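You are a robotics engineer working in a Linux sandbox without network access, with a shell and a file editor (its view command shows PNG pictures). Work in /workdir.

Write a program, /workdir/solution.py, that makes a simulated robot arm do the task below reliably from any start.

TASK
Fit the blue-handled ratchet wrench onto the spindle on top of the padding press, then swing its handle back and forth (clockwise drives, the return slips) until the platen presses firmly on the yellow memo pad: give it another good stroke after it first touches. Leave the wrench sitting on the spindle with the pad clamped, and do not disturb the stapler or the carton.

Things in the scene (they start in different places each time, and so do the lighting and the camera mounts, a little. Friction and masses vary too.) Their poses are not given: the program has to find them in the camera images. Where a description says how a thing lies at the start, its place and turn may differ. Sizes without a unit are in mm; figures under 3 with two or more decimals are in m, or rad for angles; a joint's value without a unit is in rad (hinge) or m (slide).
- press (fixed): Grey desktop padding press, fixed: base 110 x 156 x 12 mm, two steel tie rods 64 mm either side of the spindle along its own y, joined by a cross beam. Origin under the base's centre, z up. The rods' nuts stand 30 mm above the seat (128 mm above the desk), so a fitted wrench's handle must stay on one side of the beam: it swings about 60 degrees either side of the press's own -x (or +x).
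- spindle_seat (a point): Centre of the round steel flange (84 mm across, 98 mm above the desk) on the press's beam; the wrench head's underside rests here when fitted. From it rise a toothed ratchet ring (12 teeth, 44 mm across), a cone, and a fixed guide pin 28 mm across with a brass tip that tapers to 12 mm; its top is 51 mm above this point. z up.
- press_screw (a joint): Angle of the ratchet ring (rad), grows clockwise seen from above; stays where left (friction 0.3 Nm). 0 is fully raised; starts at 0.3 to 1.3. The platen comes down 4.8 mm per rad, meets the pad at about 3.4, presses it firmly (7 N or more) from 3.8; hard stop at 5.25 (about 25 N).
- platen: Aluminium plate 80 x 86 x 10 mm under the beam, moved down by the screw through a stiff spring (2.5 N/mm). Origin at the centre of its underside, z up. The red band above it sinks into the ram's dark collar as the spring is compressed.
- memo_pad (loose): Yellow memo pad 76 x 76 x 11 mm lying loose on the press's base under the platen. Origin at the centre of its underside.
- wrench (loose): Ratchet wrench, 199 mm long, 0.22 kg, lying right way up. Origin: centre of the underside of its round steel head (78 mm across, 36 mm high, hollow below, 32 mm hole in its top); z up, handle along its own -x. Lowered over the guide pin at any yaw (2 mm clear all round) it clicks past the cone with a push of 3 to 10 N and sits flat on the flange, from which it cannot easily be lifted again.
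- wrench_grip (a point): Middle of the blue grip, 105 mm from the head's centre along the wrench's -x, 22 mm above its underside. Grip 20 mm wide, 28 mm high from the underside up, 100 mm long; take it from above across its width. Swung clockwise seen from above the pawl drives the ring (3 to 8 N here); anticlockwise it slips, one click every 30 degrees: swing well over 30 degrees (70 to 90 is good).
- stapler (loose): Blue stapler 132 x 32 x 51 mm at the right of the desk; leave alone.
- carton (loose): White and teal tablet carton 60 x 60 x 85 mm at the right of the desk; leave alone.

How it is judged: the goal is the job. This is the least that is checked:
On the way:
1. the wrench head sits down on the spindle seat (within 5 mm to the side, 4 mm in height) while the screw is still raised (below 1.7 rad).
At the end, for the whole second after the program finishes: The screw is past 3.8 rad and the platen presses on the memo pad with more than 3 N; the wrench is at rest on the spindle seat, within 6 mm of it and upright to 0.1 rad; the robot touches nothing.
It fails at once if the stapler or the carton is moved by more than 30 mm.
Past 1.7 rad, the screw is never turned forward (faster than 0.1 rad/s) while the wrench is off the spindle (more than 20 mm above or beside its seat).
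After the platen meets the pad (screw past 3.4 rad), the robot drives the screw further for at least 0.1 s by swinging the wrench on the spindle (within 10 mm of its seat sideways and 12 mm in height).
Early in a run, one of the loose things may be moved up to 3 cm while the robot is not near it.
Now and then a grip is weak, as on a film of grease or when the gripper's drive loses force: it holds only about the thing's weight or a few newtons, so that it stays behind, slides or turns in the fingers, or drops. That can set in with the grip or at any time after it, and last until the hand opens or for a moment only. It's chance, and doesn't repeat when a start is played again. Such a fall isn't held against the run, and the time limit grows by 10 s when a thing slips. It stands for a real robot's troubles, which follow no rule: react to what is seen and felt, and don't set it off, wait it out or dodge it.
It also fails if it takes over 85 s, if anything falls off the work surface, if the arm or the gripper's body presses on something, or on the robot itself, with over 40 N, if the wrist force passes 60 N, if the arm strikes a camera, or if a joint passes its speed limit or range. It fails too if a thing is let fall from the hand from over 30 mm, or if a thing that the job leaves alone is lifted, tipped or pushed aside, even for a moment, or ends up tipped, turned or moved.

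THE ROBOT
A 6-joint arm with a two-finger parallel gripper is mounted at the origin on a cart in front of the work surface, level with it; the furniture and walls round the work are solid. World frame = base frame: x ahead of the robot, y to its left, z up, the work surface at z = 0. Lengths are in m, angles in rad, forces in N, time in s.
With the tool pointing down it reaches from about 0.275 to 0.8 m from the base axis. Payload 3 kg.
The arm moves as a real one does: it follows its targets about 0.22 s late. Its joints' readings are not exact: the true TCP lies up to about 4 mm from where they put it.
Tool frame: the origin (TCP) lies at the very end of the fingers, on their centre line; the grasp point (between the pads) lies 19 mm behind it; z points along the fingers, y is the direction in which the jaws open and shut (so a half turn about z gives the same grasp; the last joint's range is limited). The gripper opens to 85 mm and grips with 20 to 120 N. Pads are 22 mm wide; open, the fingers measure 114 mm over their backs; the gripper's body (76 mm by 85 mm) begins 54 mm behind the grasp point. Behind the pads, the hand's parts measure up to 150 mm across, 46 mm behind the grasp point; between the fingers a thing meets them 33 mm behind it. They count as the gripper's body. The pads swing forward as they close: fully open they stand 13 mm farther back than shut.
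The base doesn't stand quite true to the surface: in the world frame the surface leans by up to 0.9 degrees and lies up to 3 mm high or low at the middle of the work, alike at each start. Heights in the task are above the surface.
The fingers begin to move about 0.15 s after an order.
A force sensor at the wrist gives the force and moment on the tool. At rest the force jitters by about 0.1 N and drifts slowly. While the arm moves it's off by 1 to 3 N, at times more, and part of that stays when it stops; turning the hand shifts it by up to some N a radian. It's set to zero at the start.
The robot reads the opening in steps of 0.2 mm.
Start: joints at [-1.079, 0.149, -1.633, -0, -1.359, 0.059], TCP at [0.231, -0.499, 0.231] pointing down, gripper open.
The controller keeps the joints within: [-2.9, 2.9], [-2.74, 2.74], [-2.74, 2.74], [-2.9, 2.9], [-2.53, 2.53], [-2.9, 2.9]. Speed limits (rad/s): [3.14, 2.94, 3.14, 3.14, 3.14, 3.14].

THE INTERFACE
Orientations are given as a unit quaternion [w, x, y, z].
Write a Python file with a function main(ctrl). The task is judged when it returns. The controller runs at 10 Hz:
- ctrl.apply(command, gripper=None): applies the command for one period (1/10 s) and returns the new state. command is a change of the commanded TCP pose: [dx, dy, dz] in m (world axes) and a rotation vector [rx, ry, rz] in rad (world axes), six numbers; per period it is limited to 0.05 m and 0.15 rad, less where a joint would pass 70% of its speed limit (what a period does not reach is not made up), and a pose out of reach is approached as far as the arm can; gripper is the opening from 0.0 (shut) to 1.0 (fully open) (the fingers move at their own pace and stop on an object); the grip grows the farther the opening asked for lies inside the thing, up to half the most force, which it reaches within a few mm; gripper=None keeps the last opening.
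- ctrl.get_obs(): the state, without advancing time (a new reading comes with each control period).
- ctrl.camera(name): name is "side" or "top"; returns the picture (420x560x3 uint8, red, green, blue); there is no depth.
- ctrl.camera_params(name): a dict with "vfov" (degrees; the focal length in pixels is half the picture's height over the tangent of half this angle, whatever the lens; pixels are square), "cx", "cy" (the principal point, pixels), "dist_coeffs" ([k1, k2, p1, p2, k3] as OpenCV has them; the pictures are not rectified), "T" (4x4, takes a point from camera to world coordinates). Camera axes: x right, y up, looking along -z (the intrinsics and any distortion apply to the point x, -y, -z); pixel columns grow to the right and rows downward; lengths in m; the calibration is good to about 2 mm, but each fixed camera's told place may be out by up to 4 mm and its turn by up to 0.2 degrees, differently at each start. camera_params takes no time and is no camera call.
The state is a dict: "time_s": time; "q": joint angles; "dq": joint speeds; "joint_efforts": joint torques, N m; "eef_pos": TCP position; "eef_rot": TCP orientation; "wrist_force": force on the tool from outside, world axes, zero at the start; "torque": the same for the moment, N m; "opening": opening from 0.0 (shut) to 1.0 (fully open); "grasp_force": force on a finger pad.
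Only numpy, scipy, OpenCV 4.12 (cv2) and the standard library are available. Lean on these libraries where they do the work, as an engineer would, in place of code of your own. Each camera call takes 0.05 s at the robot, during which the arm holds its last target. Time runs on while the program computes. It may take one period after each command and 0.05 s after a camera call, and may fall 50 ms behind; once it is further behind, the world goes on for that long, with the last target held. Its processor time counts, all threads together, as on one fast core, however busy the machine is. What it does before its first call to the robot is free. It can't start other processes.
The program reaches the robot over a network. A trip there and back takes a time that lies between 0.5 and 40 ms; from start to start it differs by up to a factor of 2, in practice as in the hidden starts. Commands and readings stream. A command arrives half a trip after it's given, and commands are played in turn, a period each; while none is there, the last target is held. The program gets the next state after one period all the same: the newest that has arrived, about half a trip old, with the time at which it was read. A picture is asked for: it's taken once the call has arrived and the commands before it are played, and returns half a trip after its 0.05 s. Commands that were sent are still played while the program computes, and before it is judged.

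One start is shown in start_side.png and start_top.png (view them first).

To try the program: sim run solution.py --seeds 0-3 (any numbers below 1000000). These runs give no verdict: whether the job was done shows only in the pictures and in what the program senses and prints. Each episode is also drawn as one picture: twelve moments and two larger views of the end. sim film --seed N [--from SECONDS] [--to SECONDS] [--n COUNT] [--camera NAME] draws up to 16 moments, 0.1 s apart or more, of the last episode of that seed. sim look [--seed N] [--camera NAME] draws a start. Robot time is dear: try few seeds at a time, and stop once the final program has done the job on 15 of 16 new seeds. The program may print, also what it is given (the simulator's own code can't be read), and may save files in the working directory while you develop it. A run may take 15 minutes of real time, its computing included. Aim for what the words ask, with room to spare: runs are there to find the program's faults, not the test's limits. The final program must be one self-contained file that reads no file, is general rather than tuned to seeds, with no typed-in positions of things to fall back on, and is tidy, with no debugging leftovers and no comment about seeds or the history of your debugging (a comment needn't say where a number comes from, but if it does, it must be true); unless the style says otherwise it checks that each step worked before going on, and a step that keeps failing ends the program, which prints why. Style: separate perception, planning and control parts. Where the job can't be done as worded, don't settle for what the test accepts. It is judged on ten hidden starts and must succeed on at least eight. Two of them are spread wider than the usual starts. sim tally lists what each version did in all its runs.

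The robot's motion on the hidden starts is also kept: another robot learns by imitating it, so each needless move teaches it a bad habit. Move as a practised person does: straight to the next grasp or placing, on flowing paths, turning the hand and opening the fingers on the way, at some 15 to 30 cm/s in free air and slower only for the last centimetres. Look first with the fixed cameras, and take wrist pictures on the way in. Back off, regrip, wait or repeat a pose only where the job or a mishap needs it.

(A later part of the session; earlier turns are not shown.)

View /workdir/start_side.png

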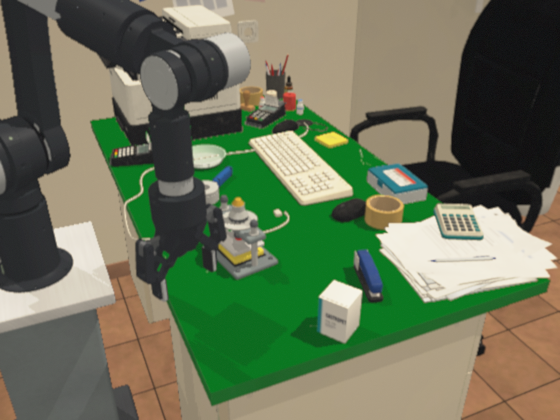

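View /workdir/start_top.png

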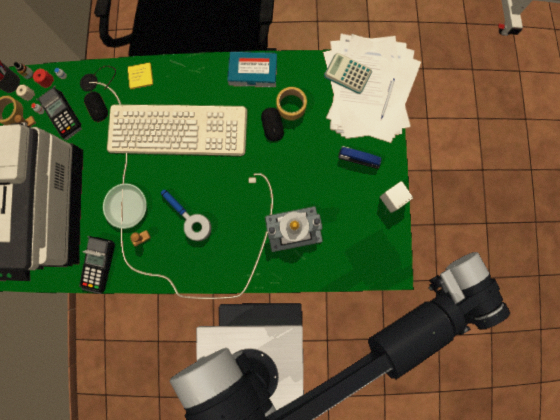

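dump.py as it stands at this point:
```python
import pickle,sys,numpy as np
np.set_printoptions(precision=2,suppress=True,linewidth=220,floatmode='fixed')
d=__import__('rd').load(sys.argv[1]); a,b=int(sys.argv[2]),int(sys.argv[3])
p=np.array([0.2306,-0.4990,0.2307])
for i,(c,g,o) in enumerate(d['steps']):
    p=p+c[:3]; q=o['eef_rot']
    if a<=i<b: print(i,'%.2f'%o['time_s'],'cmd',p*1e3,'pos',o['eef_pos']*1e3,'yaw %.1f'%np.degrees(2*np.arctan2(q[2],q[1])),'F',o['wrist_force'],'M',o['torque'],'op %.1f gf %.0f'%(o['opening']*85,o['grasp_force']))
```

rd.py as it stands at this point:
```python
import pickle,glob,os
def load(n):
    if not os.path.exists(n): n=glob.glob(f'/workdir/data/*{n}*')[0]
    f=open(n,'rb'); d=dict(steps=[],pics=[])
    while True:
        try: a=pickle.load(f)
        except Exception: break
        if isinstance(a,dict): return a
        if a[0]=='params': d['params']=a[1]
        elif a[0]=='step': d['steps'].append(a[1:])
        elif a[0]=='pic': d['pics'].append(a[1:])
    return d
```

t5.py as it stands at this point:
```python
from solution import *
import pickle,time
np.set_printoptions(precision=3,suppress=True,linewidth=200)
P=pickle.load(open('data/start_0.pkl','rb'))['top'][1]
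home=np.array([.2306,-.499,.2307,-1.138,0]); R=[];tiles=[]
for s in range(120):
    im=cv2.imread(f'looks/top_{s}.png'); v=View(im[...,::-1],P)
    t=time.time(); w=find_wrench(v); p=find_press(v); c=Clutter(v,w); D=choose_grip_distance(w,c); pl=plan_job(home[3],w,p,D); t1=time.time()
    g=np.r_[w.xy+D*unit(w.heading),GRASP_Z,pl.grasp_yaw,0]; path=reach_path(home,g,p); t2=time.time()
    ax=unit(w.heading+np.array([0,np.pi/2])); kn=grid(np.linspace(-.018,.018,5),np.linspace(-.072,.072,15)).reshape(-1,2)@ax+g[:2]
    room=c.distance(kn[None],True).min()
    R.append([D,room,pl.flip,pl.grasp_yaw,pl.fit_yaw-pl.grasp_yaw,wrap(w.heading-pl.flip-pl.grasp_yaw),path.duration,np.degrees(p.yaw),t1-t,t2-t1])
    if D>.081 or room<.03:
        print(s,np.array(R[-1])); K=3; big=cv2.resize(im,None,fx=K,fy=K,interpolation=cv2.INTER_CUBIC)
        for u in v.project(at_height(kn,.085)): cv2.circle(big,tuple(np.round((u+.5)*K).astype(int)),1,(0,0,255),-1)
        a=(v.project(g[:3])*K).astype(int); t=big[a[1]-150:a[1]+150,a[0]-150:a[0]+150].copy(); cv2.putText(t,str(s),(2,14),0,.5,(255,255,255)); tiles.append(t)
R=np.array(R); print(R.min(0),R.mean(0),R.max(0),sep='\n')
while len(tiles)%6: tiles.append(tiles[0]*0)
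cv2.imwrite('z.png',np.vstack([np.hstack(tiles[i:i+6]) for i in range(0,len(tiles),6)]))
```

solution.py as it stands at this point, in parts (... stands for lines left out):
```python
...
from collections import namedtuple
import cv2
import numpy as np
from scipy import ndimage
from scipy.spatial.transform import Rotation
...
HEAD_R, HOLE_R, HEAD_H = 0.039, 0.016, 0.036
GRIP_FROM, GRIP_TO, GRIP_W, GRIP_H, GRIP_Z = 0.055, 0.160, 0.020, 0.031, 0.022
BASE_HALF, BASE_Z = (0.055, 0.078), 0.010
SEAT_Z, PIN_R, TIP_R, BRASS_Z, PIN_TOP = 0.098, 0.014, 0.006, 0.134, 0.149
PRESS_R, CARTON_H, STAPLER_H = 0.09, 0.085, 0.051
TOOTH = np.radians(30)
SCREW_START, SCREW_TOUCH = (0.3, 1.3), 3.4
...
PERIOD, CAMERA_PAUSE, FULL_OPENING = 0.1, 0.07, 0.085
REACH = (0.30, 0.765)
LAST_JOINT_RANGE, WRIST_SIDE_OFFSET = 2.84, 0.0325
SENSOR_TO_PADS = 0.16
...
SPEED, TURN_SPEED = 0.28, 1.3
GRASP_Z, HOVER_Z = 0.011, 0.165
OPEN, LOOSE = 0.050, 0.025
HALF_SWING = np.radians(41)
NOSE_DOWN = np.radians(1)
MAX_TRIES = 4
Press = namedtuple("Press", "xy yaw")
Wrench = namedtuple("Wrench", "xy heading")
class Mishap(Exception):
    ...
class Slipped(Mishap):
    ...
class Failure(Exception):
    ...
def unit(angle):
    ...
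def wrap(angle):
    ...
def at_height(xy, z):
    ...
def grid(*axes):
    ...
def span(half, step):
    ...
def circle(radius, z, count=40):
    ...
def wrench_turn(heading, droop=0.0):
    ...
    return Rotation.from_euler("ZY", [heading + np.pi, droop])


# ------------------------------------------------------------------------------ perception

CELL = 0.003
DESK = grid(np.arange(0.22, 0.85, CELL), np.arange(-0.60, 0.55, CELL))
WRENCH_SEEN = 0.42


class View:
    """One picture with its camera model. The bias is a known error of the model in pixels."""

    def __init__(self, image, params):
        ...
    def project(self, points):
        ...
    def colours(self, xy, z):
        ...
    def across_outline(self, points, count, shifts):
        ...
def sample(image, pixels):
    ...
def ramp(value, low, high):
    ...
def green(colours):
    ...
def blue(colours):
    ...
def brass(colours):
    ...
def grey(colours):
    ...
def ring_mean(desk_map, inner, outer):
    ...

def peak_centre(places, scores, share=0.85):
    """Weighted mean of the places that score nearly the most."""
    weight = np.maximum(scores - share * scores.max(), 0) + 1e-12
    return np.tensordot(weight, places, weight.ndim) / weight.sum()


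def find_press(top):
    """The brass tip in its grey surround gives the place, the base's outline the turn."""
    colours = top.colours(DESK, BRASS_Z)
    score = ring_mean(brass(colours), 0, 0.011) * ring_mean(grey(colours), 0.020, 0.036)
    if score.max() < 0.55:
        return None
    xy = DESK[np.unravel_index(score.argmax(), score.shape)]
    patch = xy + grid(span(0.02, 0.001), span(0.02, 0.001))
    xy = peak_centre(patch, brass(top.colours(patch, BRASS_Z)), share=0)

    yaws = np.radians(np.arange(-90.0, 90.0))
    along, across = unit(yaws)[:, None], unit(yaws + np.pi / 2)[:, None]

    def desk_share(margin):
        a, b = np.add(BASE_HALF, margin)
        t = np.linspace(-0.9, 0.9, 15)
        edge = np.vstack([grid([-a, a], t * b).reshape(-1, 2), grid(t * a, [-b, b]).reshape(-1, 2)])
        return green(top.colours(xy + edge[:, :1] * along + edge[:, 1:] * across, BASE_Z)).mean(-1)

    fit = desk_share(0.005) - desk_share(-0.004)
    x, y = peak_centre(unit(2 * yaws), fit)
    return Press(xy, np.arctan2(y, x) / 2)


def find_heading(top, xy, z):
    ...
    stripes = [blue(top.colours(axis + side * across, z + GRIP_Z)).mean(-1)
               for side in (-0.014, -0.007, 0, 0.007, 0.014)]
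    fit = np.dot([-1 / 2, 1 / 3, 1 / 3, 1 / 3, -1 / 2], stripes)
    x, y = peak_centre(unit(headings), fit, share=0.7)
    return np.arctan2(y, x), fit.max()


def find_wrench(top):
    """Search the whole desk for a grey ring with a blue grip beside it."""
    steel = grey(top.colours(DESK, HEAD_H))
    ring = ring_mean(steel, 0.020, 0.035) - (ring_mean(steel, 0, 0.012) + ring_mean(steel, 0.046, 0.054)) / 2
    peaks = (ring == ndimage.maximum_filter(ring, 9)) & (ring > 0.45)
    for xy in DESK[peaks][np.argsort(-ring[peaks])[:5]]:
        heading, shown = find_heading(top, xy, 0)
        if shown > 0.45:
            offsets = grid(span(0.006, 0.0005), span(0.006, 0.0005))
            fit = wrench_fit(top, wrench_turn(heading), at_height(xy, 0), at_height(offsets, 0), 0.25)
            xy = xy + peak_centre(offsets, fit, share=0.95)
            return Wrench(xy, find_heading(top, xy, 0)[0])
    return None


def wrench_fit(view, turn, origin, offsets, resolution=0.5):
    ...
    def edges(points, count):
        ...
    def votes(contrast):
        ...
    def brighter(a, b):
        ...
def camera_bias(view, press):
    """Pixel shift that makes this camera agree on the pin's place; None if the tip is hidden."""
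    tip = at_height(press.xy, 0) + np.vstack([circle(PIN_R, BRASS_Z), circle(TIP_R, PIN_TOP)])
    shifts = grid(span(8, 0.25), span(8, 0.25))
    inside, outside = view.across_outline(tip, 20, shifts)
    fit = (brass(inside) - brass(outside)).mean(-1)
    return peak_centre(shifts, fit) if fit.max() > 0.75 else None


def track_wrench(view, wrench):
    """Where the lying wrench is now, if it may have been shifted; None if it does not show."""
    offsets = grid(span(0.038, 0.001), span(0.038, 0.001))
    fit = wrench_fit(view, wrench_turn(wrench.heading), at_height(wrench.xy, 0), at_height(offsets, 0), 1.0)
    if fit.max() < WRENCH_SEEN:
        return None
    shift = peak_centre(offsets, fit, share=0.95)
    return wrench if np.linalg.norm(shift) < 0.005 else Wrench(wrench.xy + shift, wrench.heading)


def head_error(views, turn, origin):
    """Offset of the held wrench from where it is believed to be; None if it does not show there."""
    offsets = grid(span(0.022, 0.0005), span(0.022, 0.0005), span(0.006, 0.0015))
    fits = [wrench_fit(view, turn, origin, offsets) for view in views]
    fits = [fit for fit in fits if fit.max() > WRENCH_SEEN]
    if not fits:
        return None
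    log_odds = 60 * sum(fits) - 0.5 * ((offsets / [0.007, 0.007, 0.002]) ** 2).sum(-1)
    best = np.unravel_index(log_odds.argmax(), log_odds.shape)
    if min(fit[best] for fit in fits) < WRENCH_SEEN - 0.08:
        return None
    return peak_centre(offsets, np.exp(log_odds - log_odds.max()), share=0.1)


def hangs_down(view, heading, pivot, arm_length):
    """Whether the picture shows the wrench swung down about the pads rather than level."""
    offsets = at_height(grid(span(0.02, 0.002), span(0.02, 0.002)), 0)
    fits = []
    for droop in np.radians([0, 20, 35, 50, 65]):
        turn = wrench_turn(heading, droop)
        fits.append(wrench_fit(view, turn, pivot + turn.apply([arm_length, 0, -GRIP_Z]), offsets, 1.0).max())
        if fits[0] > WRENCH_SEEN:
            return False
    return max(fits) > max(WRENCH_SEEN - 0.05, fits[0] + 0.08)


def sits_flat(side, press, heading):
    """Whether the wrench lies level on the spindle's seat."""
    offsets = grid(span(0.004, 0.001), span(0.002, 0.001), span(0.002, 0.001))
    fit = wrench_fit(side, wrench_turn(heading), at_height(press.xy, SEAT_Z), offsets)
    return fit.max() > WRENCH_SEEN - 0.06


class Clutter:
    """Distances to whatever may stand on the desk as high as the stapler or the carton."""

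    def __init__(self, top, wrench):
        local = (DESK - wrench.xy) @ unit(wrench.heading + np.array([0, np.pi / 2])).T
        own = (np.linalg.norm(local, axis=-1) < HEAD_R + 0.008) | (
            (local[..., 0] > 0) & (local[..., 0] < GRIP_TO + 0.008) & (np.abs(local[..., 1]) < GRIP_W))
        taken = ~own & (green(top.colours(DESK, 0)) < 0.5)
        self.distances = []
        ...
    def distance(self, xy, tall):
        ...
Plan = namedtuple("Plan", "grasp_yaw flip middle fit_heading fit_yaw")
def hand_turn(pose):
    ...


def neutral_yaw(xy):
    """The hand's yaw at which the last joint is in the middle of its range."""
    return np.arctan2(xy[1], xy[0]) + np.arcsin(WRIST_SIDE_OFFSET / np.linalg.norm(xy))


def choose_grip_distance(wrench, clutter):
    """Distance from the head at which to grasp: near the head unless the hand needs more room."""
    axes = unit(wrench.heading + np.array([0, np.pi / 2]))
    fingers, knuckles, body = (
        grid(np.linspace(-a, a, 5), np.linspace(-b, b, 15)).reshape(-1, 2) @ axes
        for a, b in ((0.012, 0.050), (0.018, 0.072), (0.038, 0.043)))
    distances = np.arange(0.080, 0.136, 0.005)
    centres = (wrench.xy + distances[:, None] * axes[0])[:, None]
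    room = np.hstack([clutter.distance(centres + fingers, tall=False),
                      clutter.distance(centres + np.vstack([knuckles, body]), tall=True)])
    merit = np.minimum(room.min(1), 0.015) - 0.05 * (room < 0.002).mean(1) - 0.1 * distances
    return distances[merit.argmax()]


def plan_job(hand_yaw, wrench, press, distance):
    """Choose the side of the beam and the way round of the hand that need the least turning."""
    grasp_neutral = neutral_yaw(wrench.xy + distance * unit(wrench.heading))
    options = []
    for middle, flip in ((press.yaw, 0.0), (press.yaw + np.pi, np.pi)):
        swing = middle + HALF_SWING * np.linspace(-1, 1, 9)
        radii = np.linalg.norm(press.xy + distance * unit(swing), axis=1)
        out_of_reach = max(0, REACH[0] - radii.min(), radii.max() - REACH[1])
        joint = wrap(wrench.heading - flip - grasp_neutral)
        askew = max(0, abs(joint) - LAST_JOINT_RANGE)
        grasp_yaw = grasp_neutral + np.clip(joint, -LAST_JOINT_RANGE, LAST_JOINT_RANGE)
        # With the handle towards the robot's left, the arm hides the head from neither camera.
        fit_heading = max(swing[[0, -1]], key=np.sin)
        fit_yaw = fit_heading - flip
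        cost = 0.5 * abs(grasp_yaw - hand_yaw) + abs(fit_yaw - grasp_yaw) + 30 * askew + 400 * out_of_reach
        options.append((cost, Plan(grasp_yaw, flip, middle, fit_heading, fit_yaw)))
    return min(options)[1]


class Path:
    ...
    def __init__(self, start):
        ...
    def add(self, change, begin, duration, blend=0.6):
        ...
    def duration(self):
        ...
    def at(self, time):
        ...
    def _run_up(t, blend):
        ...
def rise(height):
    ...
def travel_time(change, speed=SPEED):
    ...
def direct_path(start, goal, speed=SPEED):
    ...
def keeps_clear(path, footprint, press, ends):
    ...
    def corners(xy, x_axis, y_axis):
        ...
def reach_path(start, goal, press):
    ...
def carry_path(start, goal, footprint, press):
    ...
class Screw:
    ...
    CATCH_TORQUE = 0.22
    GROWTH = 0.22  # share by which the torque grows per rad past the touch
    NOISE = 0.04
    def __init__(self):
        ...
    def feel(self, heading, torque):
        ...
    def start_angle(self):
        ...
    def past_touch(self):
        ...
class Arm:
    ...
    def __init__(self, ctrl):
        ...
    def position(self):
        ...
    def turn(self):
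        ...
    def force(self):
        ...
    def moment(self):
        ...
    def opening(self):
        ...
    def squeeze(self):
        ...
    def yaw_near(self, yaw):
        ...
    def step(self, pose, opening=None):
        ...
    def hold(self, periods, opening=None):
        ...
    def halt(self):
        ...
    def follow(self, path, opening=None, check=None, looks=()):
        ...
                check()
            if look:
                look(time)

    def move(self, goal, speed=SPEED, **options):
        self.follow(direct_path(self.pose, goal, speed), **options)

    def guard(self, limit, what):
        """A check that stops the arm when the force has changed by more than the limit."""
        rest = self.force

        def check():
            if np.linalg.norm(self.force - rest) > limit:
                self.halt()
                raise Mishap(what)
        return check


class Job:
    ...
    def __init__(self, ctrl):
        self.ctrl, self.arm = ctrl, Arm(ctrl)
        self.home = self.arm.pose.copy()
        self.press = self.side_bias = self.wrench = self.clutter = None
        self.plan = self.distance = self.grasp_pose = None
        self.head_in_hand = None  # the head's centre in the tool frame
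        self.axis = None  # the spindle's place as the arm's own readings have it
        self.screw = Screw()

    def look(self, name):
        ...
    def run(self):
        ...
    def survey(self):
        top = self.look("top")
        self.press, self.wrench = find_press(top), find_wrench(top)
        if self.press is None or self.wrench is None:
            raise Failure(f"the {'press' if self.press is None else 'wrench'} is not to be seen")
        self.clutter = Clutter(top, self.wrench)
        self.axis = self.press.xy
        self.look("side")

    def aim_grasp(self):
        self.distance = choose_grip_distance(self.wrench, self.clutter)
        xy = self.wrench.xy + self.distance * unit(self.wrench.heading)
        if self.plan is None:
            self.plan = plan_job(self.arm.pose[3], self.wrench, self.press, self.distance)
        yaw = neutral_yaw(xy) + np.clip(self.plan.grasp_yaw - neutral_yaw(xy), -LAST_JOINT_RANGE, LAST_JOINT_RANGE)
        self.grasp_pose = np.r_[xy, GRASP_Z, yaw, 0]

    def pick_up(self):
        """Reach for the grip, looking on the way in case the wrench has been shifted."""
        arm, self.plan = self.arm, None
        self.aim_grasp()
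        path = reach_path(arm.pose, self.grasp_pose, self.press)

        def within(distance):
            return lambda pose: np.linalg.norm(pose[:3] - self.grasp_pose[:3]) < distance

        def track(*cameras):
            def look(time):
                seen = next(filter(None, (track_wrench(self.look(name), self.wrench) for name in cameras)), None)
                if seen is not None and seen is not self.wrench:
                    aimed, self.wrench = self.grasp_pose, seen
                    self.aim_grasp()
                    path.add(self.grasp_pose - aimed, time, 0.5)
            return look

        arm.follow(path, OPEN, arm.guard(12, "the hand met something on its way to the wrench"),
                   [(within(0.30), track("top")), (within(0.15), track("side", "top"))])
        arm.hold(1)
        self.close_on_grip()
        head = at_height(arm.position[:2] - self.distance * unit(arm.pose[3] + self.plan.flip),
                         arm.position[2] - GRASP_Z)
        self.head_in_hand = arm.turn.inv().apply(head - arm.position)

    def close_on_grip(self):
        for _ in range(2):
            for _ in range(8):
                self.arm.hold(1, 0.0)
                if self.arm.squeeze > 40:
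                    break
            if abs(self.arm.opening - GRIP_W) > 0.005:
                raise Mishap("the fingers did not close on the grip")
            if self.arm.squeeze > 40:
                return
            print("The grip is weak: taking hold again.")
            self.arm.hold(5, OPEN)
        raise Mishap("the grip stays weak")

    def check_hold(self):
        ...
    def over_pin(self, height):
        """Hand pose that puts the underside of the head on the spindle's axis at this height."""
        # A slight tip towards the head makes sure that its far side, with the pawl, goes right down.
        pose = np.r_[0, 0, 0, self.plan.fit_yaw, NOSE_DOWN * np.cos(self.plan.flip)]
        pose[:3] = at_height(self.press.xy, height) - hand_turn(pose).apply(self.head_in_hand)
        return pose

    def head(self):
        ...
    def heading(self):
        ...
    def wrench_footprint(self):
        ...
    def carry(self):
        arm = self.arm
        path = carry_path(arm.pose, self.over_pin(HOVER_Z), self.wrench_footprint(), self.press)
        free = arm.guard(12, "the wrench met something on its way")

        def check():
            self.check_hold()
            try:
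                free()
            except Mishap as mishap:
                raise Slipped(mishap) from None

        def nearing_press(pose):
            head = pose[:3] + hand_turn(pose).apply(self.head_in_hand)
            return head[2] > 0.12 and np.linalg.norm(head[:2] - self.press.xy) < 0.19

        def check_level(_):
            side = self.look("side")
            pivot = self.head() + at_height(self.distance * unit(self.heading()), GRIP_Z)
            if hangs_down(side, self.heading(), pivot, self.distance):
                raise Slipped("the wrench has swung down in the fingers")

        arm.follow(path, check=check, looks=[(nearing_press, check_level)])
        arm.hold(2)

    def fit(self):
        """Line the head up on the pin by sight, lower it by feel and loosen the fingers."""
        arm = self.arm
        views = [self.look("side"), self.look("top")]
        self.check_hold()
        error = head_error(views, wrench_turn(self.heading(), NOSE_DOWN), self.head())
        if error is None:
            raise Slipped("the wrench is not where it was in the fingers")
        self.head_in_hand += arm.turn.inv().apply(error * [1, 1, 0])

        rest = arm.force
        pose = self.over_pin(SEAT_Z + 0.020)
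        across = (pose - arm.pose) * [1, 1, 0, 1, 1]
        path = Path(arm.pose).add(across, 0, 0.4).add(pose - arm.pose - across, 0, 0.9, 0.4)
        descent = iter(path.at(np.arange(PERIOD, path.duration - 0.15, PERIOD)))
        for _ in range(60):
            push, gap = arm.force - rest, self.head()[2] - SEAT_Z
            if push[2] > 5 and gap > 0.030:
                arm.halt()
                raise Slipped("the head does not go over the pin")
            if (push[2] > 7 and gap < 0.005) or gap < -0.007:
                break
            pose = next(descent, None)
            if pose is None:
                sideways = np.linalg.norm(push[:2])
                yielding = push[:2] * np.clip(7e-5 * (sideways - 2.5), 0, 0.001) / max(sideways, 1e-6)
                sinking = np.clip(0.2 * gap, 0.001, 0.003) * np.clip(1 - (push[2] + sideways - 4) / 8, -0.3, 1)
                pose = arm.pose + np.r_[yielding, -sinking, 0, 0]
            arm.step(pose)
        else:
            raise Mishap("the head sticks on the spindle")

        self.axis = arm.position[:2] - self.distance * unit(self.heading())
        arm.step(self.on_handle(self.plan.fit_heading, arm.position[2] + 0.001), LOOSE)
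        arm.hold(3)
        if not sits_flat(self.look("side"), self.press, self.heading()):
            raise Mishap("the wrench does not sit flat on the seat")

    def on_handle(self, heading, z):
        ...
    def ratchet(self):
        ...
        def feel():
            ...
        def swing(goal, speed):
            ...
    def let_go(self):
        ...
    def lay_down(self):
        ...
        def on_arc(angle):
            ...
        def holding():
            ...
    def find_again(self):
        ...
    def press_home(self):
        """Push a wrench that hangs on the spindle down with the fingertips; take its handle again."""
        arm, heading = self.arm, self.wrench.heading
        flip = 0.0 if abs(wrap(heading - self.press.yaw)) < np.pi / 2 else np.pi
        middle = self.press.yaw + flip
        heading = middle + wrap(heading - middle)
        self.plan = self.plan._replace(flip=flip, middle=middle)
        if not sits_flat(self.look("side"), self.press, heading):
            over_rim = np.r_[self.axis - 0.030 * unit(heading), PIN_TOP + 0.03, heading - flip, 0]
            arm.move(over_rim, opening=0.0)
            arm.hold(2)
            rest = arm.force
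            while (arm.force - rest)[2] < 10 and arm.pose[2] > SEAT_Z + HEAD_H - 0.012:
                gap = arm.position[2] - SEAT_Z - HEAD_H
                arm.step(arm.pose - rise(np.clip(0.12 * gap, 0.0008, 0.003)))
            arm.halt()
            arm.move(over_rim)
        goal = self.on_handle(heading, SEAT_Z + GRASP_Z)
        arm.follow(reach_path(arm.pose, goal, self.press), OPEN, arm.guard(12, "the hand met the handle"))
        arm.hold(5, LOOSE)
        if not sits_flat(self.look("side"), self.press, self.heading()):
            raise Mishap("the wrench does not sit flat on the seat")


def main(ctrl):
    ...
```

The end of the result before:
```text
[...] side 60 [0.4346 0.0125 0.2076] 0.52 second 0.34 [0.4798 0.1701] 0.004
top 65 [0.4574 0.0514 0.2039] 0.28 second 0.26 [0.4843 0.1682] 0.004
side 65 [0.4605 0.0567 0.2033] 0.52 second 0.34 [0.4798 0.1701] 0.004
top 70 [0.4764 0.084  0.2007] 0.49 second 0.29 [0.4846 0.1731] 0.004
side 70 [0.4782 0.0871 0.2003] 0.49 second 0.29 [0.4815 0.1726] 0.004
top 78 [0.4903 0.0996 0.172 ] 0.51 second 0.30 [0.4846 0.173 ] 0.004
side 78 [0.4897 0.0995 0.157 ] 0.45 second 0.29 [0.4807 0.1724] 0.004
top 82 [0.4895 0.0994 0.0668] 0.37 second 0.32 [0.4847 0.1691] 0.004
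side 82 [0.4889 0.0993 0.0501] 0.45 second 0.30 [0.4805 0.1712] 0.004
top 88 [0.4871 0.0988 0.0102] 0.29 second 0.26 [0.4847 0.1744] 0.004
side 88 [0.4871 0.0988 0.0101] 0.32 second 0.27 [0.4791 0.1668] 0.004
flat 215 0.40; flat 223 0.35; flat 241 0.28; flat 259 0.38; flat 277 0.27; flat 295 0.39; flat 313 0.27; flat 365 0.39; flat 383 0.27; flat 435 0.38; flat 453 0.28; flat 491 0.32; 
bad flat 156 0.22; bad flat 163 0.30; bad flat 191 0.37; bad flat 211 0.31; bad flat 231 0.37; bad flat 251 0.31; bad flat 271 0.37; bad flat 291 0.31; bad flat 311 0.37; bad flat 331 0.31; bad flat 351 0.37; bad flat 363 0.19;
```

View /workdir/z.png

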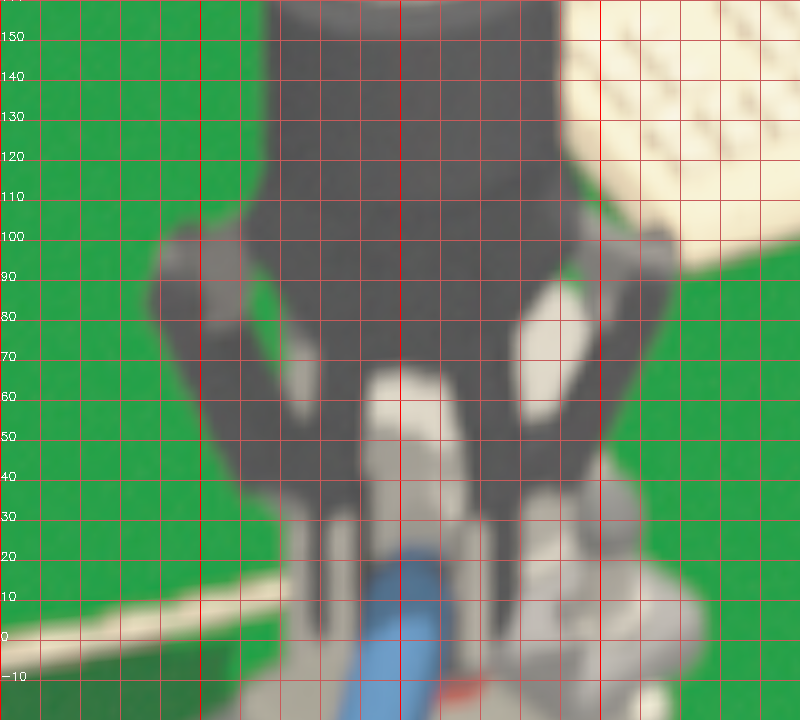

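```bash
cd /workdir; python3 - <<'E'
s=open('solution.py').read()
def rep(a,b):
    global s
    assert s.count(a)==1,(s.count(a),a); s=s.replace(a,b)
def between(a,b,new):
    global s
    i=s.index(a); j=s.index(b,i); s=s[:i]+new+s[j:]
rep("WRENCH_SEEN = 0.42","WRENCH_SEEN = 0.37")
between("def sits_flat","class Clutter",'''def sits_flat(side, press, heading):
    """Whether the wrench lies level on the spindle's seat rather than tipped up on the cone."""
    offsets = grid(span(0.005, 0.001), span(0.003, 0.001), span(0.002, 0.001))
    fits = []
    for tip in np.radians([0, 12, 20, 28]):
        origin = at_height(press.xy, SEAT_Z + HEAD_R * np.sin(tip))
        fits.append(wrench_fit(side, wrench_turn(heading, -tip), origin, offsets).max())
    return fits[0] > max(0.24, *fits[1:])


''')
between("def choose_grip_distance","def plan_job",'''def choose_grip(wrench, clutter):
    """Distance from the head at which to grasp, and the hand's lean along the handle.

    Near the head and upright is best, unless the hand needs more room.
    """
    axes = unit(wrench.heading + np.array([0, np.pi / 2]))
    fingers, knuckles, body = (
        grid(np.linspace(-a, a, 5), np.linspace(-b, b, 15)).reshape(-1, 2) @ axes
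        for a, b in ((0.014, 0.055), (0.018, 0.068), (0.038, 0.043)))
    distance, lean = grid(np.arange(0.080, 0.131, 0.005), np.radians([0, -10, 10, -20, 20])).reshape(-1, 2).T

    def room(part, height, tall):
        centres = wrench.xy + (distance + (height - GRASP_Z) * np.tan(lean))[:, None] * axes[0]
        return clutter.distance(centres[:, None] + part, tall)

    rooms = np.hstack([room(fingers, STAPLER_H, False), room(fingers, STAPLER_H, True),
                       room(knuckles, CARTON_H, True), room(body, CARTON_H, True)])
    merit = np.minimum(rooms.min(1), 0.015) - 0.03 * (rooms < 0.002).mean(1) - 0.1 * distance - 0.015 * np.abs(lean)
    return distance[merit.argmax()], lean[merit.argmax()]


''')
rep("self.distance = choose_grip_distance(self.wrench, self.clutter)","self.distance, lean = choose_grip(self.wrench, self.clutter)")
rep("self.grasp_pose = np.r_[xy, GRASP_Z, yaw, 0]","self.grasp_pose = np.r_[xy, GRASP_Z, yaw, -lean * np.cos(self.plan.flip)]")
rep("self.plan.fit_yaw, NOSE_DOWN * np.cos(self.plan.flip)]","self.plan.fit_yaw, self.grasp_pose[4] + NOSE_DOWN * np.cos(self.plan.flip)]")
rep('''        arm.step(self.on_handle(self.plan.fit_heading, arm.position[2] + 0.001), LOOSE)
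        arm.hold(3)
''','''        z = arm.position[2] + 0.001
        arm.step(np.r_[arm.pose[:2], z, arm.pose[3:]], LOOSE)
        arm.hold(1)
        for _ in range(2):
            arm.step(self.on_handle(self.plan.fit_heading, z))
''')
open('solution.py','w').write(s)
E
python3 -c "
from solution import *
print(hand_turn([0,0,0,0,.3]).apply([[1,0,0],[0,0,-1]]), wrench_turn(np.pi,.3).apply([1,0,0]))"
sed -i 's/D=choose_grip_distance(w,c)/D,lean=choose_grip(w,c)/; s/R.append(\[D,/R.append([D,lean,/; s/if D>.081 or room<.03/if D>.081 or lean/' t5.py; python3 t5.py
cat > trace.py <<'E'

def _traced(name, show):
    f=globals()[name]
    def g(*a,**k):
        r=f(*a,**k); print(name,show(r,*a)); return r
    globals()[name]=g
_wf=wrench_fit; _fits=[]
def wrench_fit(*a,**k):
    r=_wf(*a,**k); _fits.append(round(float(r.max()),2)); return r
def _pop():
    r=list(_fits); _fits.clear(); return r
_traced('find_wrench',lambda r,*a:(r,_pop()))
_traced('find_press',lambda r,*a:r)
_traced('plan_job',lambda r,*a:(np.array(r),a[3]))
_traced('track_wrench',lambda r,v,w:('top' if v.pose[2,3]>1 else 'side',None if r is None else r.xy-w.xy,_pop()))
for _n in ('head_error','hangs_down','sits_flat'): _traced(_n,lambda r,*a:(r,_pop()))
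_r=Job.ratchet
def _ratchet(s):
    print('seat gap %.4f'%(s.head()[2]-SEAT_Z),'off',s.head()[:2]-s.press.xy, 'grasp',s.grasp_pose)
    try: _r(s)
    finally:
        print('start %.2f driven %.2f'%(s.screw.start_angle(),s.screw.driven))
        for k in s.screw.strokes:
            if k: print('   %.2f'%k[-1][1],np.round(np.array(k)[:,2],2))
Job.ratchet=_ratchet
E
cat > go.sh <<'E'
#!/bin/bash
cat solution.py trace.py $2 logwrap.py > dev.py; sim run dev.py --seeds $1
E
chmod +x go.sh; ./go.sh 1-4
```

```text
[[ 9.55336489e-01  3.61907875e-17  2.95520207e-01]
 [-2.95520207e-01  1.16994977e-16  9.55336489e-01]] [ 9.55336489e-01 -2.33989955e-16 -2.95520207e-01]
9 [ 0.125  0.349  0.     0.    -1.117  1.968  0.     3.584  7.764  0.054  0.003]
10 [ 0.09   0.349  0.     0.    -0.084  0.653  0.     2.819 -8.418  0.054  0.001]
40 [  0.08   -0.175   0.      3.142  -1.966   1.015   0.      4.099 -13.521   0.042   0.001]
49 [ 0.125  0.175  0.005  0.     1.136 -0.385  0.     2.944  2.013  0.051  0.001]
63 [ 0.08  -0.349  0.001  3.142 -0.556 -0.168  0.     3.976 -0.531  0.046  0.002]
70 [ 0.08  -0.175  0.005  0.    -0.024  0.953  0.     2.455 12.254  0.047  0.001]
71 [ 0.105  0.     0.015  0.     0.89  -0.111  0.     2.954  3.615  0.048  0.001]
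107 [ 0.08  -0.175  0.001  0.     0.037  0.829  0.     2.352  8.637  0.048  0.001]
[  0.08   -0.349   0.      0.     -1.966  -1.914  -0.      2.298 -14.344   0.041   0.001]
[ 0.081  0.     0.077  1.545 -0.432  0.434  0.     3.301 -0.587  0.047  0.002]
[ 0.125  0.349  0.158  3.142  1.223  2.701  0.     4.105 14.391  0.058  0.003]
seed 1: ran (32.42 s, 0.06 s of it while the program computed)
  peaks (forces smoothed over 0.04 s; joint_speed as a share of its limit): {'wrist_N': 24.34, 'joint_speed': 0.34}
  printed:
    log /workdir/data/r25123_45296.pkl
    [0 0.1s] find_press Press(xy=array([ 0.4966, -0.1891]), yaw=np.float64(0.22387609010791815))
    [0 0.1s] find_wrench (Wrench(xy=array([0.4607, 0.184 ]), heading=np.float64(-1.5346598372801432)), [0.8])
    [0 0.2s] plan_job (array([-1.5347,  0.    ,  0.2239,  0.9395,  0.9395]), np.float64(0.08))
    [18 2.1s] track_wrench ('top', array([0., 0.]), [0.8])
    [24 2.8s] track_wrench ('side', array([ 0.0192, -0.0139]), [0.52])
    [44 4.8s] Mishap: the wrench met something on its way.
    [84 8.8s] find_wrench (Wrench(xy=array([0.4815, 0.1741]), heading=np.float64(-1.5690450557024025)), [0.8])
    [84 8.8s] plan_job (array([-1.569 ,  0.    ,  0.2239,  0.9395,  0.9395]), np.float64(0.08))
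    [90 9.5s] track_wrench ('top', array([0., 0.]), [0.79])
    [96 10.2s] track_wrench ('side', array([-0.0049, -0.0037]), [0.52])
    [116 12.2s] Mishap: the wrench met something on its way.
    [156 16.2s] find_wrench (Wrench(xy=array([0.4787, 0.1747]), heading=np.float64(-1.6057309774247142)), [0.8])
    [156 16.2s] plan_job (array([-1.6057,  0.    ,  0.2239,  0.9395,  0.9395]), np.float64(0.08))
    [162 16.9s] track_wrench ('top', array([0., 0.]), [0.8])
    [168 17.6s] track_wrench ('side', array([-0.0049, -0.0036]), [0.52])
    [188 19.6s] Mishap: the wrench met something on its way.
    [228 23.7s] find_wrench (Wrench(xy=array([0.4756, 0.1753]), heading=np.float64(-1.6395174317732177)), [0.81])
    [228 23.7s] plan_job (array([-1.6395,  0.    ,  0.2239,  0.9395,  0.9395]), np.float64(0.08))
    [234 24.4s] track_wrench ('top', array([0., 0.]), [0.81])
    [240 25.0s] track_wrench ('side', array([-0.0041, -0.0037]), [0.52])
    [260 27.0s] Mishap: the wrench met something on its way.
    [300 31.1s] find_wrench (Wrench(xy=array([0.4727, 0.1759]), heading=np.float64(-1.6643279927092962)), [0.81])
    [300 31.1s] Stopped: the job went wrong 4 times.
seed 2: ran (32.37 s, 0.05 s of it while the program computed)
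  peaks (forces smoothed over 0.04 s; joint_speed as a share of its limit): {'wrist_N': 18.46, 'joint_speed': 0.25}
  printed:
    log /workdir/data/r25123_89441.pkl
    [0 0.1s] find_press Press(xy=array([0.5431, 0.1143]), yaw=np.float64(-0.20762519873809696))
    [0 0.1s] find_wrench (Wrench(xy=array([ 0.5327, -0.226 ]), heading=np.float64(0.9128997610859109)), [0.77])
    [0 0.2s] plan_job (array([ 0.9129,  0.    , -0.2076,  0.508 ,  0.508 ]), np.float64(0.08))
    [12 1.5s] track_wrench ('top', array([0.0152, 0.0106]), [0.74])
    [18 2.2s] track_wrench ('side', array([-0.0028, -0.0054]), [0.55])
    [40 4.4s] Mishap: the wrench met something on its way.
    [80 8.4s] find_wrench (Wrench(xy=array([ 0.5504, -0.2187]), heading=np.float64(0.8883405440975587)), [0.76])
    [80 8.4s] plan_job (array([ 0.8883,  0.    , -0.2076,  0.508 ,  0.508 ]), np.float64(0.08))
    [86 9.1s] track_wrench ('top', array([0., 0.]), [0.75])
    [92 9.8s] track_wrench ('side', array([-0.0028, -0.0045]), [0.56])
    [113 11.9s] Mishap: the wrench met something on its way.
    [153 16.0s] find_wrench (Wrench(xy=array([ 0.5533, -0.2215]), heading=np.float64(0.870062118670637)), [0.76])
    [153 16.0s] plan_job (array([ 0.8701,  0.    , -0.2076,  0.508 ,  0.508 ]), np.float64(0.08))
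    [159 16.7s] track_wrench ('top', array([0., 0.]), [0.75])
    [165 17.3s] track_wrench ('side', array([-0.0031, -0.0047]), [0.56])
    [186 19.4s] Mishap: the wrench met something on its way.
    [226 23.5s] find_wrench (Wrench(xy=array([ 0.5559, -0.2243]), heading=np.float64(0.8454089638777875)), [0.75])
    [226 23.5s] plan_job (array([ 0.8454,  0.    , -0.2076,  0.508 ,  0.508 ]), np.float64(0.08))
    [232 24.2s] track_wrench ('top', array([0., 0.]), [0.76])
    [238 24.9s] track_wrench ('side', array([-0.0028, -0.0046]), [0.54])
    [259 27.0s] Mishap: the wrench met something on its way.
    [299 31.1s] find_wrench (Wrench(xy=array([ 0.5586, -0.2275]), heading=np.float64(0.8209324048214697)), [0.75])
    [299 31.1s] Stopped: the job went wrong 4 times.
seed 3: ran (32.83 s, 0.07 s of it while the program computed)
  peaks (forces smoothed over 0.04 s; joint_speed as a share of its limit): {'wrist_N': 19.93, 'joint_speed': 0.27}
  printed:
    log /workdir/data/r25123_44453.pkl
    [0 0.1s] find_press Press(xy=array([ 0.4169, -0.0784]), yaw=np.float64(0.04190746943746958))
    [0 0.1s] find_wrench (Wrench(xy=array([0.5606, 0.0903]), heading=np.float64(1.776051075553233)), [0.8])
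    [0 0.2s] plan_job (array([-1.3655,  3.1416,  3.1835,  2.4679, -0.6737]), np.float64(0.08))
    [21 2.4s] track_wrench ('top', array([ 0.0222, -0.0075]), [0.7])
    [28 3.2s] track_wrench ('side', array([-0.0014, -0.0054]), [0.43])
    [48 5.2s] Mishap: the wrench met something on its way.
    [88 9.2s] find_wrench (Wrench(xy=array([0.5816, 0.0807]), heading=np.float64(1.7798992551695045)), [0.67])
    [88 9.2s] plan_job (array([-1.3617,  3.1416,  3.1835,  2.4679, -0.6737]), np.float64(0.08))
    [94 9.9s] track_wrench ('top', array([0., 0.]), [0.53])
    [100 10.6s] track_wrench ('side', array([ 0.0006, -0.005 ]), [0.45])
    [120 12.6s] Mishap: the wrench met something on its way.
    [160 16.7s] find_wrench (Wrench(xy=array([0.5816, 0.0806]), heading=np.float64(1.7795830267132384)), [0.67])
    [160 16.7s] plan_job (array([-1.362 ,  3.1416,  3.1835,  2.4679, -0.6737]), np.float64(0.08))
    [166 17.3s] track_wrench ('top', array([0., 0.]), [0.53])
    [172 18.0s] track_wrench ('side', array([ 0.0007, -0.0053]), [0.45])
    [192 20.0s] Mishap: the wrench met something on its way.
    [232 24.1s] find_wrench (Wrench(xy=array([0.5816, 0.0807]), heading=np.float64(1.7795775359707022)), [0.68])
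    [232 24.1s] plan_job (array([-1.362 ,  3.1416,  3.1835,  2.4679, -0.6737]), np.float64(0.08))
    [238 24.8s] track_wrench ('top', array([0., 0.]), [0.53])
    [244 25.4s] track_wrench ('side', array([ 0.0008, -0.0055]), [0.45])
    [264 27.4s] Mishap: the wrench met something on its way.
    [304 31.5s] find_wrench (Wrench(xy=array([0.5816, 0.0807]), heading=np.float64(1.7797249070421168)), [0.68])
    [304 31.5s] Stopped: the job went wrong 4 times.
seed 4: ran (31.7 s, 0.07 s of it while the program computed)
  peaks (forces smoothed over 0.04 s; joint_speed as a share of its limit): {'wrist_N': 17.74, 'joint_speed': 0.24}
  printed:
    log /workdir/data/r25123_63194.pkl
    [0 0.1s] find_press Press(xy=array([0.6131, 0.1309]), yaw=np.float64(-0.2125852459214352))
    [0 0.1s] find_wrench (Wrench(xy=array([ 0.6592, -0.2358]), heading=np.float64(-2.6507349506509996)), [0.76])
    [0 0.2s] plan_job (array([ 0.4909,  3.1416,  2.929 ,  2.2134, -0.9282]), np.float64(0.08))
    [10 1.3s] track_wrench ('top', array([0., 0.]), [0.76])
    [16 2.0s] track_wrench ('side', array([0., 0.]), [0.48])
    [36 4.0s] Mishap: the wrench met something on its way.
    [76 8.1s] find_wrench (Wrench(xy=array([ 0.6596, -0.2362]), heading=np.float64(-2.6643650717907166)), [0.76])
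    [76 8.1s] plan_job (array([ 0.4772,  3.1416,  2.929 ,  2.2134, -0.9282]), np.float64(0.08))
    [82 8.7s] track_wrench ('top', array([0., 0.]), [0.76])
    [88 9.4s] track_wrench ('side', array([0., 0.]), [0.48])
    [108 11.4s] Mishap: the wrench met something on its way.
    [148 15.5s] find_wrench (Wrench(xy=array([ 0.6599, -0.2365]), heading=np.float64(-2.6725729292143634)), [0.77])
    [148 15.5s] plan_job (array([ 0.469 ,  3.1416,  2.929 ,  2.2134, -0.9282]), np.float64(0.08))
    [154 16.2s] track_wrench ('top', array([0., 0.]), [0.77])
    [160 16.9s] track_wrench ('side', array([0., 0.]), [0.48])
    [180 18.9s] Mishap: the wrench met something on its way.
    [220 22.9s] find_wrench (Wrench(xy=array([ 0.6601, -0.2368]), heading=np.float64(-2.686086978289382)), [0.76])
    [220 22.9s] plan_job (array([ 0.4555,  3.1416,  2.929 ,  2.2134, -0.9282]), np.float64(0.08))
    [226 23.6s] track_wrench ('top', array([0., 0.]), [0.76])
    [232 24.3s] track_wrench ('side', array([0., 0.]), [0.48])
    [252 26.3s] Mishap: the wrench met something on its way.
    [292 30.4s] find_wrench (Wrench(xy=array([ 0.66  , -0.2372]), heading=np.float64(-2.6931903298011637)), [0.77])
    [292 30.4s] Stopped: the job went wrong 4 times.
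seed 1 drawn, picture: /workdir/pics/film_10_1.png
seed 2 drawn, picture: /workdir/pics/film_10_2.png
seed 3 drawn, picture: /workdir/pics/film_10_3.png
seed 4 drawn, picture: /workdir/pics/film_10_4.png
4 run
```

```bash
cd /workdir; python3 dump.py r25123_45296 20 50; cat > t7.py <<'E'
from solution import *
from rd import load
np.set_printoptions(precision=2,suppress=True,linewidth=200); T=[]
for name in ('r24587_22683','r25123_45296','r25123_89441','r25123_44453','r25123_63194'):
    d=load(name); P=d['pics']; p=find_press(View(P[0][2],d['params']['top']))
    k=[j for j,x in enumerate(P) if x[0]=='top' and (x[1]==36 if '22683' in name else 70<x[1]<90)][0]
    w=find_wrench(View(P[k][2],d['params']['top']))
    x=[x for x in P[k:] if x[0]=='side'][0]; v=View(x[2],d['params']['side']); b=camera_bias(v,p)
    if b is None: continue
    off=grid(span(0.012, 0.0005), span(0.02, 0.0005)); fit=wrench_fit(v,wrench_turn(w.heading),at_height(w.xy,0),at_height(off,0),.25); s=peak_centre(off,fit,.95)
    print(name,'pin',b,'wrench',v.project(at_height(w.xy+s,.02))-v.project(at_height(w.xy,.02)),p.xy,w.xy)
    v.bias=b; c=v.project(at_height(p.xy,.125)).astype(int); K=9
    t=cv2.resize(x[2][c[1]-20:c[1]+20,c[0]-20:c[0]+20,::-1],None,fx=K,fy=K,interpolation=cv2.INTER_CUBIC)
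    for u in v.project(at_height(p.xy,0)+np.vstack([circle(PIN_R,BRASS_Z,16),circle(TIP_R,PIN_TOP,10),circle(.042,SEAT_Z)])): cv2.circle(t,tuple(np.round((u-c+20.5)*K-.5).astype(int)),1,(255,0,0),-1)
    T.append(t)
cv2.imwrite('z.png',np.hstack(T))
E
python3 t7.py
```

View /workdir/z.png

```text
20 2.38 cmd [421.95  -3.71 164.39] pos [397.25 -65.53 174.66] yaw -81.8 F [-0.32  0.36  0.83] M [-0.00  0.02  0.00] op 50.1 gf 0
21 2.48 cmd [432.19  22.78 160.50] pos [406.00 -40.64 170.38] yaw -82.7 F [-0.18 -0.23 -0.62] M [-0.01  0.01  0.01] op 50.1 gf 0
22 2.58 cmd [442.23  48.78 154.45] pos [416.42 -14.99 167.31] yaw -83.7 F [ 0.12  1.42 -0.49] M [-0.01  0.00  0.01] op 50.1 gf 0
23 2.67 cmd [455.95  84.28 135.60] pos [426.76  11.00 163.38] yaw -84.7 F [ 0.39 -0.42  1.96] M [-0.01  0.01  0.01] op 50.1 gf 0
24 2.85 cmd [461.65  95.96 119.47] pos [445.56  57.76 148.37] yaw -86.3 F [ 0.97  0.69 -0.01] M [ 0.08 -0.03 -0.00] op 50.1 gf 0
25 2.95 cmd [468.89  98.31 101.06] pos [451.50  75.20 138.09] yaw -86.9 F [-1.62 -0.06  0.62] M [ 0.05  0.00 -0.00] op 50.1 gf 0
26 3.05 cmd [476.89  94.42  82.23] pos [457.85  86.79 125.24] yaw -87.3 F [-0.46 -0.71 -0.50] M [ 0.04 -0.00  0.01] op 50.1 gf 0
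27 3.15 cmd [481.84  90.87  63.57] pos [464.70  92.06 109.19] yaw -87.5 F [0.16 0.57 0.91] M [ 0.04 -0.01  0.01] op 50.1 gf 0
28 3.25 cmd [482.77  90.19  45.60] pos [471.10  93.80  91.44] yaw -87.6 F [ 0.55  1.11 -0.93] M [ 0.00 -0.03 -0.00] op 50.1 gf 0
29 3.35 cmd [482.77  90.19  30.39] pos [475.64  94.95  73.30] yaw -87.6 F [-1.28 -0.58 -0.59] M [0.03 0.00 0.00] op 50.1 gf 0
30 3.45 cmd [482.77  90.19  19.52] pos [479.97  95.17  57.25] yaw -87.6 F [-0.17  0.21  0.64] M [0.00 0.00 0.00] op 50.1 gf 0
31 3.55 cmd [482.77  90.19  13.41] pos [483.60  95.53  43.83] yaw -87.6 F [-0.03  0.64 -0.46] M [ 0.01 -0.04 -0.00] op 50.1 gf 0
32 3.65 cmd [482.77  90.19  11.19] pos [484.40  94.49  31.29] yaw -87.6 F [ 0.09  0.20 -1.39] M [0.00 0.01 0.00] op 50.1 gf 0
33 3.75 cmd [482.77  90.19  10.95] pos [483.37  92.65  21.33] yaw -87.7 F [ 1.03  0.24 -0.47] M [ 0.00  0.01 -0.01] op 50.1 gf 0
34 3.85 cmd [482.77  90.19  10.95] pos [482.94  91.31  15.90] yaw -87.8 F [ 0.10  0.32 -0.70] M [-0.01  0.01  0.00] op 50.1 gf 0
35 3.95 cmd [482.77  90.19  10.95] pos [483.09  90.58  13.68] yaw -87.9 F [-0.45 -0.10 -0.57] M [-0.02  0.00 -0.00] op 50.1 gf 0
36 4.05 cmd [482.77  90.19  10.95] pos [483.16  90.21  12.76] yaw -87.9 F [-0.20  0.37 -0.03] M [-0.01 -0.00 -0.01] op 47.6 gf 0
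37 4.15 cmd [482.77  90.19  10.95] pos [483.14  90.02  12.28] yaw -87.9 F [-0.02  0.07 -0.05] M [-0.01  0.01  0.01] op 33.0 gf 0
38 4.25 cmd [482.77  90.19  10.95] pos [483.40  90.01  12.27] yaw -87.9 F [-3.02 -1.94 19.54] M [-0.17  0.32 -0.25] op 18.7 gf 55
39 4.35 cmd [482.77  90.19  11.56] pos [483.53  90.03  12.27] yaw -87.9 F [-1.23  0.20 24.26] M [0.01 0.10 0.11] op 18.5 gf 63
40 4.45 cmd [482.77  90.19  15.63] pos [483.53  90.03  12.25] yaw -87.9 F [-1.20  0.07 24.16] M [0.01 0.12 0.09] op 18.5 gf 63
41 4.55 cmd [482.77  90.19  25.69] pos [483.54  90.04  12.27] yaw -87.9 F [-1.16  0.14 24.16] M [0.02 0.09 0.09] op 18.5 gf 63
42 4.65 cmd [482.77  90.19  42.66] pos [482.67  89.82  13.02] yaw -87.9 F [ 1.44 -0.31 -2.14] M [-0.09 -0.11 -0.02] op 18.5 gf 60
43 4.75 cmd [482.67  89.88  12.98] pos [479.04  88.93  19.46] yaw -87.9 F [ 0.04  0.13 -1.58] M [-0.09  0.02 -0.00] op 18.5 gf 60
44 4.85 cmd [482.68  89.88  12.93] pos [479.01  88.90  24.26] yaw -87.9 F [ 0.20  0.28 -2.04] M [-0.06 -0.01  0.00] op 18.5 gf 60
45 4.95 cmd [482.69  89.93  12.64] pos [481.87  89.63  22.56] yaw -87.9 F [-0.57 -0.54 -2.30] M [-0.08 -0.00 -0.01] op 18.5 gf 60
46 5.05 cmd [482.72  90.01  12.08] pos [482.96  89.92  18.44] yaw -87.9 F [-0.68 -0.03 -2.38] M [-0.10  0.00 -0.01] op 18.5 gf 60
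47 5.15 cmd [482.75  90.11  11.47] pos [482.72  89.84  15.46] yaw -87.9 F [-0.00 -0.05 -1.88] M [-0.09  0.01  0.00] op 18.5 gf 60
48 5.25 cmd [482.77  90.17  11.07] pos [482.82  89.89  13.83] yaw -87.9 F [-0.15  0.41 -2.53] M [-0.10 -0.01 -0.01] op 18.5 gf 60
49 5.35 cmd [482.77  90.19  10.96] pos [482.92  89.90  12.88] yaw -87.9 F [-0.17 -0.11 -2.02] M [-0.08 -0.00  0.01] op 18.5 gf 60
r24587_22683 pin [-2.12 -1.6 ] wrench [-2.52 -0.47] [0.49 0.02] [ 0.6  -0.23]
r25123_45296 pin [ 3.38 -0.64] wrench [2.05 0.38] [ 0.5  -0.19] [0.48 0.17]
r25123_89441 pin [-2.14 -3.7 ] wrench [-2.47 -2.27] [0.54 0.11] [ 0.55 -0.22]
r25123_44453 pin [ 0.46 -1.58] wrench [ 1.53 -1.01] [ 0.42 -0.08] [0.58 0.08]
```

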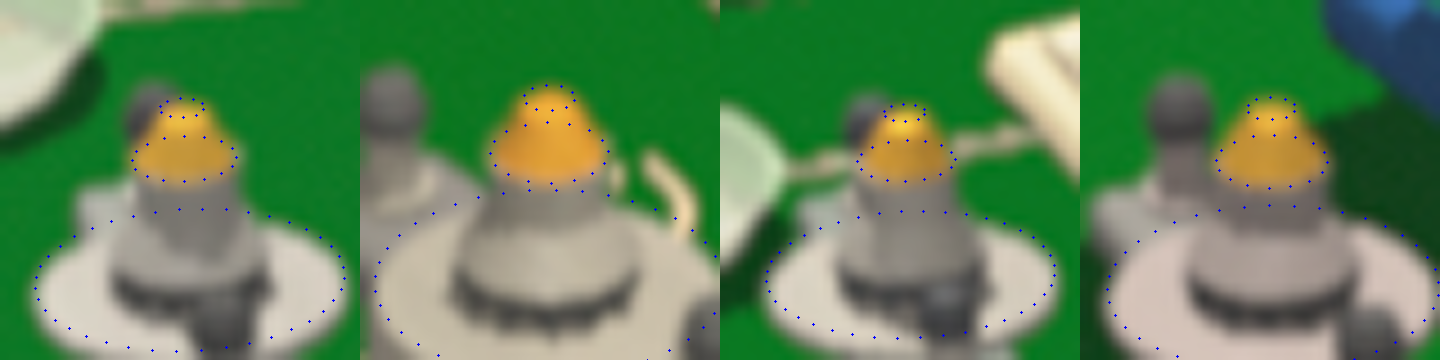

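```bash
cd /workdir; cat > ed.py <<'E'
s=open('solution.py').read()
def rep(a,b):
    global s
    assert s.count(a)==1,(s.count(a),a); s=s.replace(a,b)
def between(a,b,new):
    global s
    i=s.index(a); j=s.index(b,i); s=s[:i]+new+s[j:]
def save(): open('solution.py','w').write(s)
E
python3 - <<'E'
exec(open('ed.py').read())
rep('''    tip = at_height(press.xy, 0) + np.vstack''','''    # The brass shows about 2 mm too high, as its colour spreads more into the green than into the steel.
    tip = at_height(press.xy, 0.0022) + np.vstack''')
rep("np.linalg.norm(shift) < 0.005","np.linalg.norm(shift) < 0.006")
between("    def guard(self","class Job",'''    def guard(self, mishap, rest=None):
        """A check that stops the arm and raises the mishap when something pushes on the hand."""
        rest = self.force if rest is None else rest

        def check():
            if np.linalg.norm(self.force - rest) > 12:
                self.halt()
                raise mishap
        return check


''')
rep('arm.guard(12, "the hand met something on its way to the wrench")','arm.guard(Mishap("the hand met something on its way to the wrench"))')
rep('arm.guard(12, "the hand met the handle")','arm.guard(Mishap("the hand met the handle"))')
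between("        arm.hold(1)\n        self.close_on_grip()","            if abs(self.arm.opening - GRIP_W)",'''        arm.hold(1)
        self.empty_force = arm.force
        self.close_on_grip()
        head = at_height(arm.position[:2] - self.distance * unit(self.heading()), 0)
        self.head_in_hand = arm.turn.inv().apply(head - arm.position)

    def close_on_grip(self):
        for _ in range(2):
            # The pads swing forward as they close: ease the hand up so as not to press on the desk.
            for period in range(8):
                self.arm.step(self.grasp_pose + rise(0.002 * (period > 0)), 0.0)
                if self.arm.squeeze > 40:
                    break
''')
between("        free = arm.guard(12","        def nearing_press",'''        guard = arm.guard(Slipped("the wrench met something on its way"), self.empty_force)

        def check():
            self.check_hold()
            if self.head()[2] > 0.005:
                guard()

''')
rep("self.plan = self.distance = self.grasp_pose = None","self.plan = self.distance = self.grasp_pose = self.empty_force = None")
save()
E
./go.sh 1
```

```text
seed 1: ran (31.07 s, 0.06 s of it while the program computed)
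  peaks (forces smoothed over 0.04 s; joint_speed as a share of its limit): {'wrist_N': 18.08, 'joint_speed': 0.54}
  printed:
    log /workdir/data/r25199_45296.pkl
    [0 0.1s] find_press Press(xy=array([ 0.4966, -0.1891]), yaw=np.float64(0.22387609010791815))
    [0 0.1s] find_wrench (Wrench(xy=array([0.4607, 0.184 ]), heading=np.float64(-1.5346598372801432)), [0.8])
    [0 0.2s] plan_job (array([-1.5347,  0.    ,  0.2239,  0.9395,  0.9395]), np.float64(0.08))
    [18 2.1s] track_wrench ('top', array([0., 0.]), [0.8])
    [24 2.8s] track_wrench ('side', array([ 0.0206, -0.009 ]), [0.53])
    [57 6.1s] hangs_down (False, [0.37])
    [69 7.5s] head_error (array([-0.0003,  0.0055,  0.0011]), [0.4, 0.39])
    [94 10.1s] sits_flat (np.True_, [0.34, 0.29, 0.24, 0.28])
    [94 10.1s] seat gap -0.0026 off [-0.0005 -0.0007] grasp [ 0.4842  0.0951  0.011  -1.5347 -0.    ]
    [201 20.8s] start 1.19 driven 3.09
    [201 20.8s]    1.06 [0.54 0.53 0.54 0.54 0.52 0.54 0.51 0.51 0.48 0.46 0.48]
    [201 20.8s]    2.10 [0.55 0.54 0.54 0.54 0.54 0.54 0.52 0.49 0.47 0.46 0.45]
    [201 20.8s]    3.15 [0.56 0.57 0.58 0.57 0.59 0.59 0.6  0.59 0.58 0.59 0.59]
    [201 20.8s] Mishap: the pawl does not catch.
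    [228 23.6s] sits_flat (np.True_, [0.36, 0.25, 0.16, 0.13])
    [254 26.3s] sits_flat (np.True_, [0.36, 0.21, 0.13, 0.1])
    [254 26.3s] seat gap -0.0012 off [ 0.0058 -0.0043] grasp [ 0.4842  0.0951  0.011  -1.5347 -0.    ]
    [278 28.7s] start 1.05 driven 3.58
    [278 28.7s]    1.06 [0.54 0.53 0.54 0.54 0.52 0.54 0.51 0.51 0.48 0.46 0.48]
    [278 28.7s]    2.10 [0.55 0.54 0.54 0.54 0.54 0.54 0.52 0.49 0.47 0.46 0.45]
    [278 28.7s]    3.15 [0.56 0.57 0.58 0.57 0.59 0.59 0.6  0.59 0.58 0.59 0.59]
    [278 28.7s]    3.57 [0.61 0.58 0.58 0.57 0.59]
    [288 29.8s] sits_flat (np.True_, [0.31, 0.19, 0.11, 0.08])
    [288 29.8s] Done: the screw is about 1.2 rad past the platen's first touch.
seed 1 drawn, picture: /workdir/pics/film_11_1.png
1 run
```

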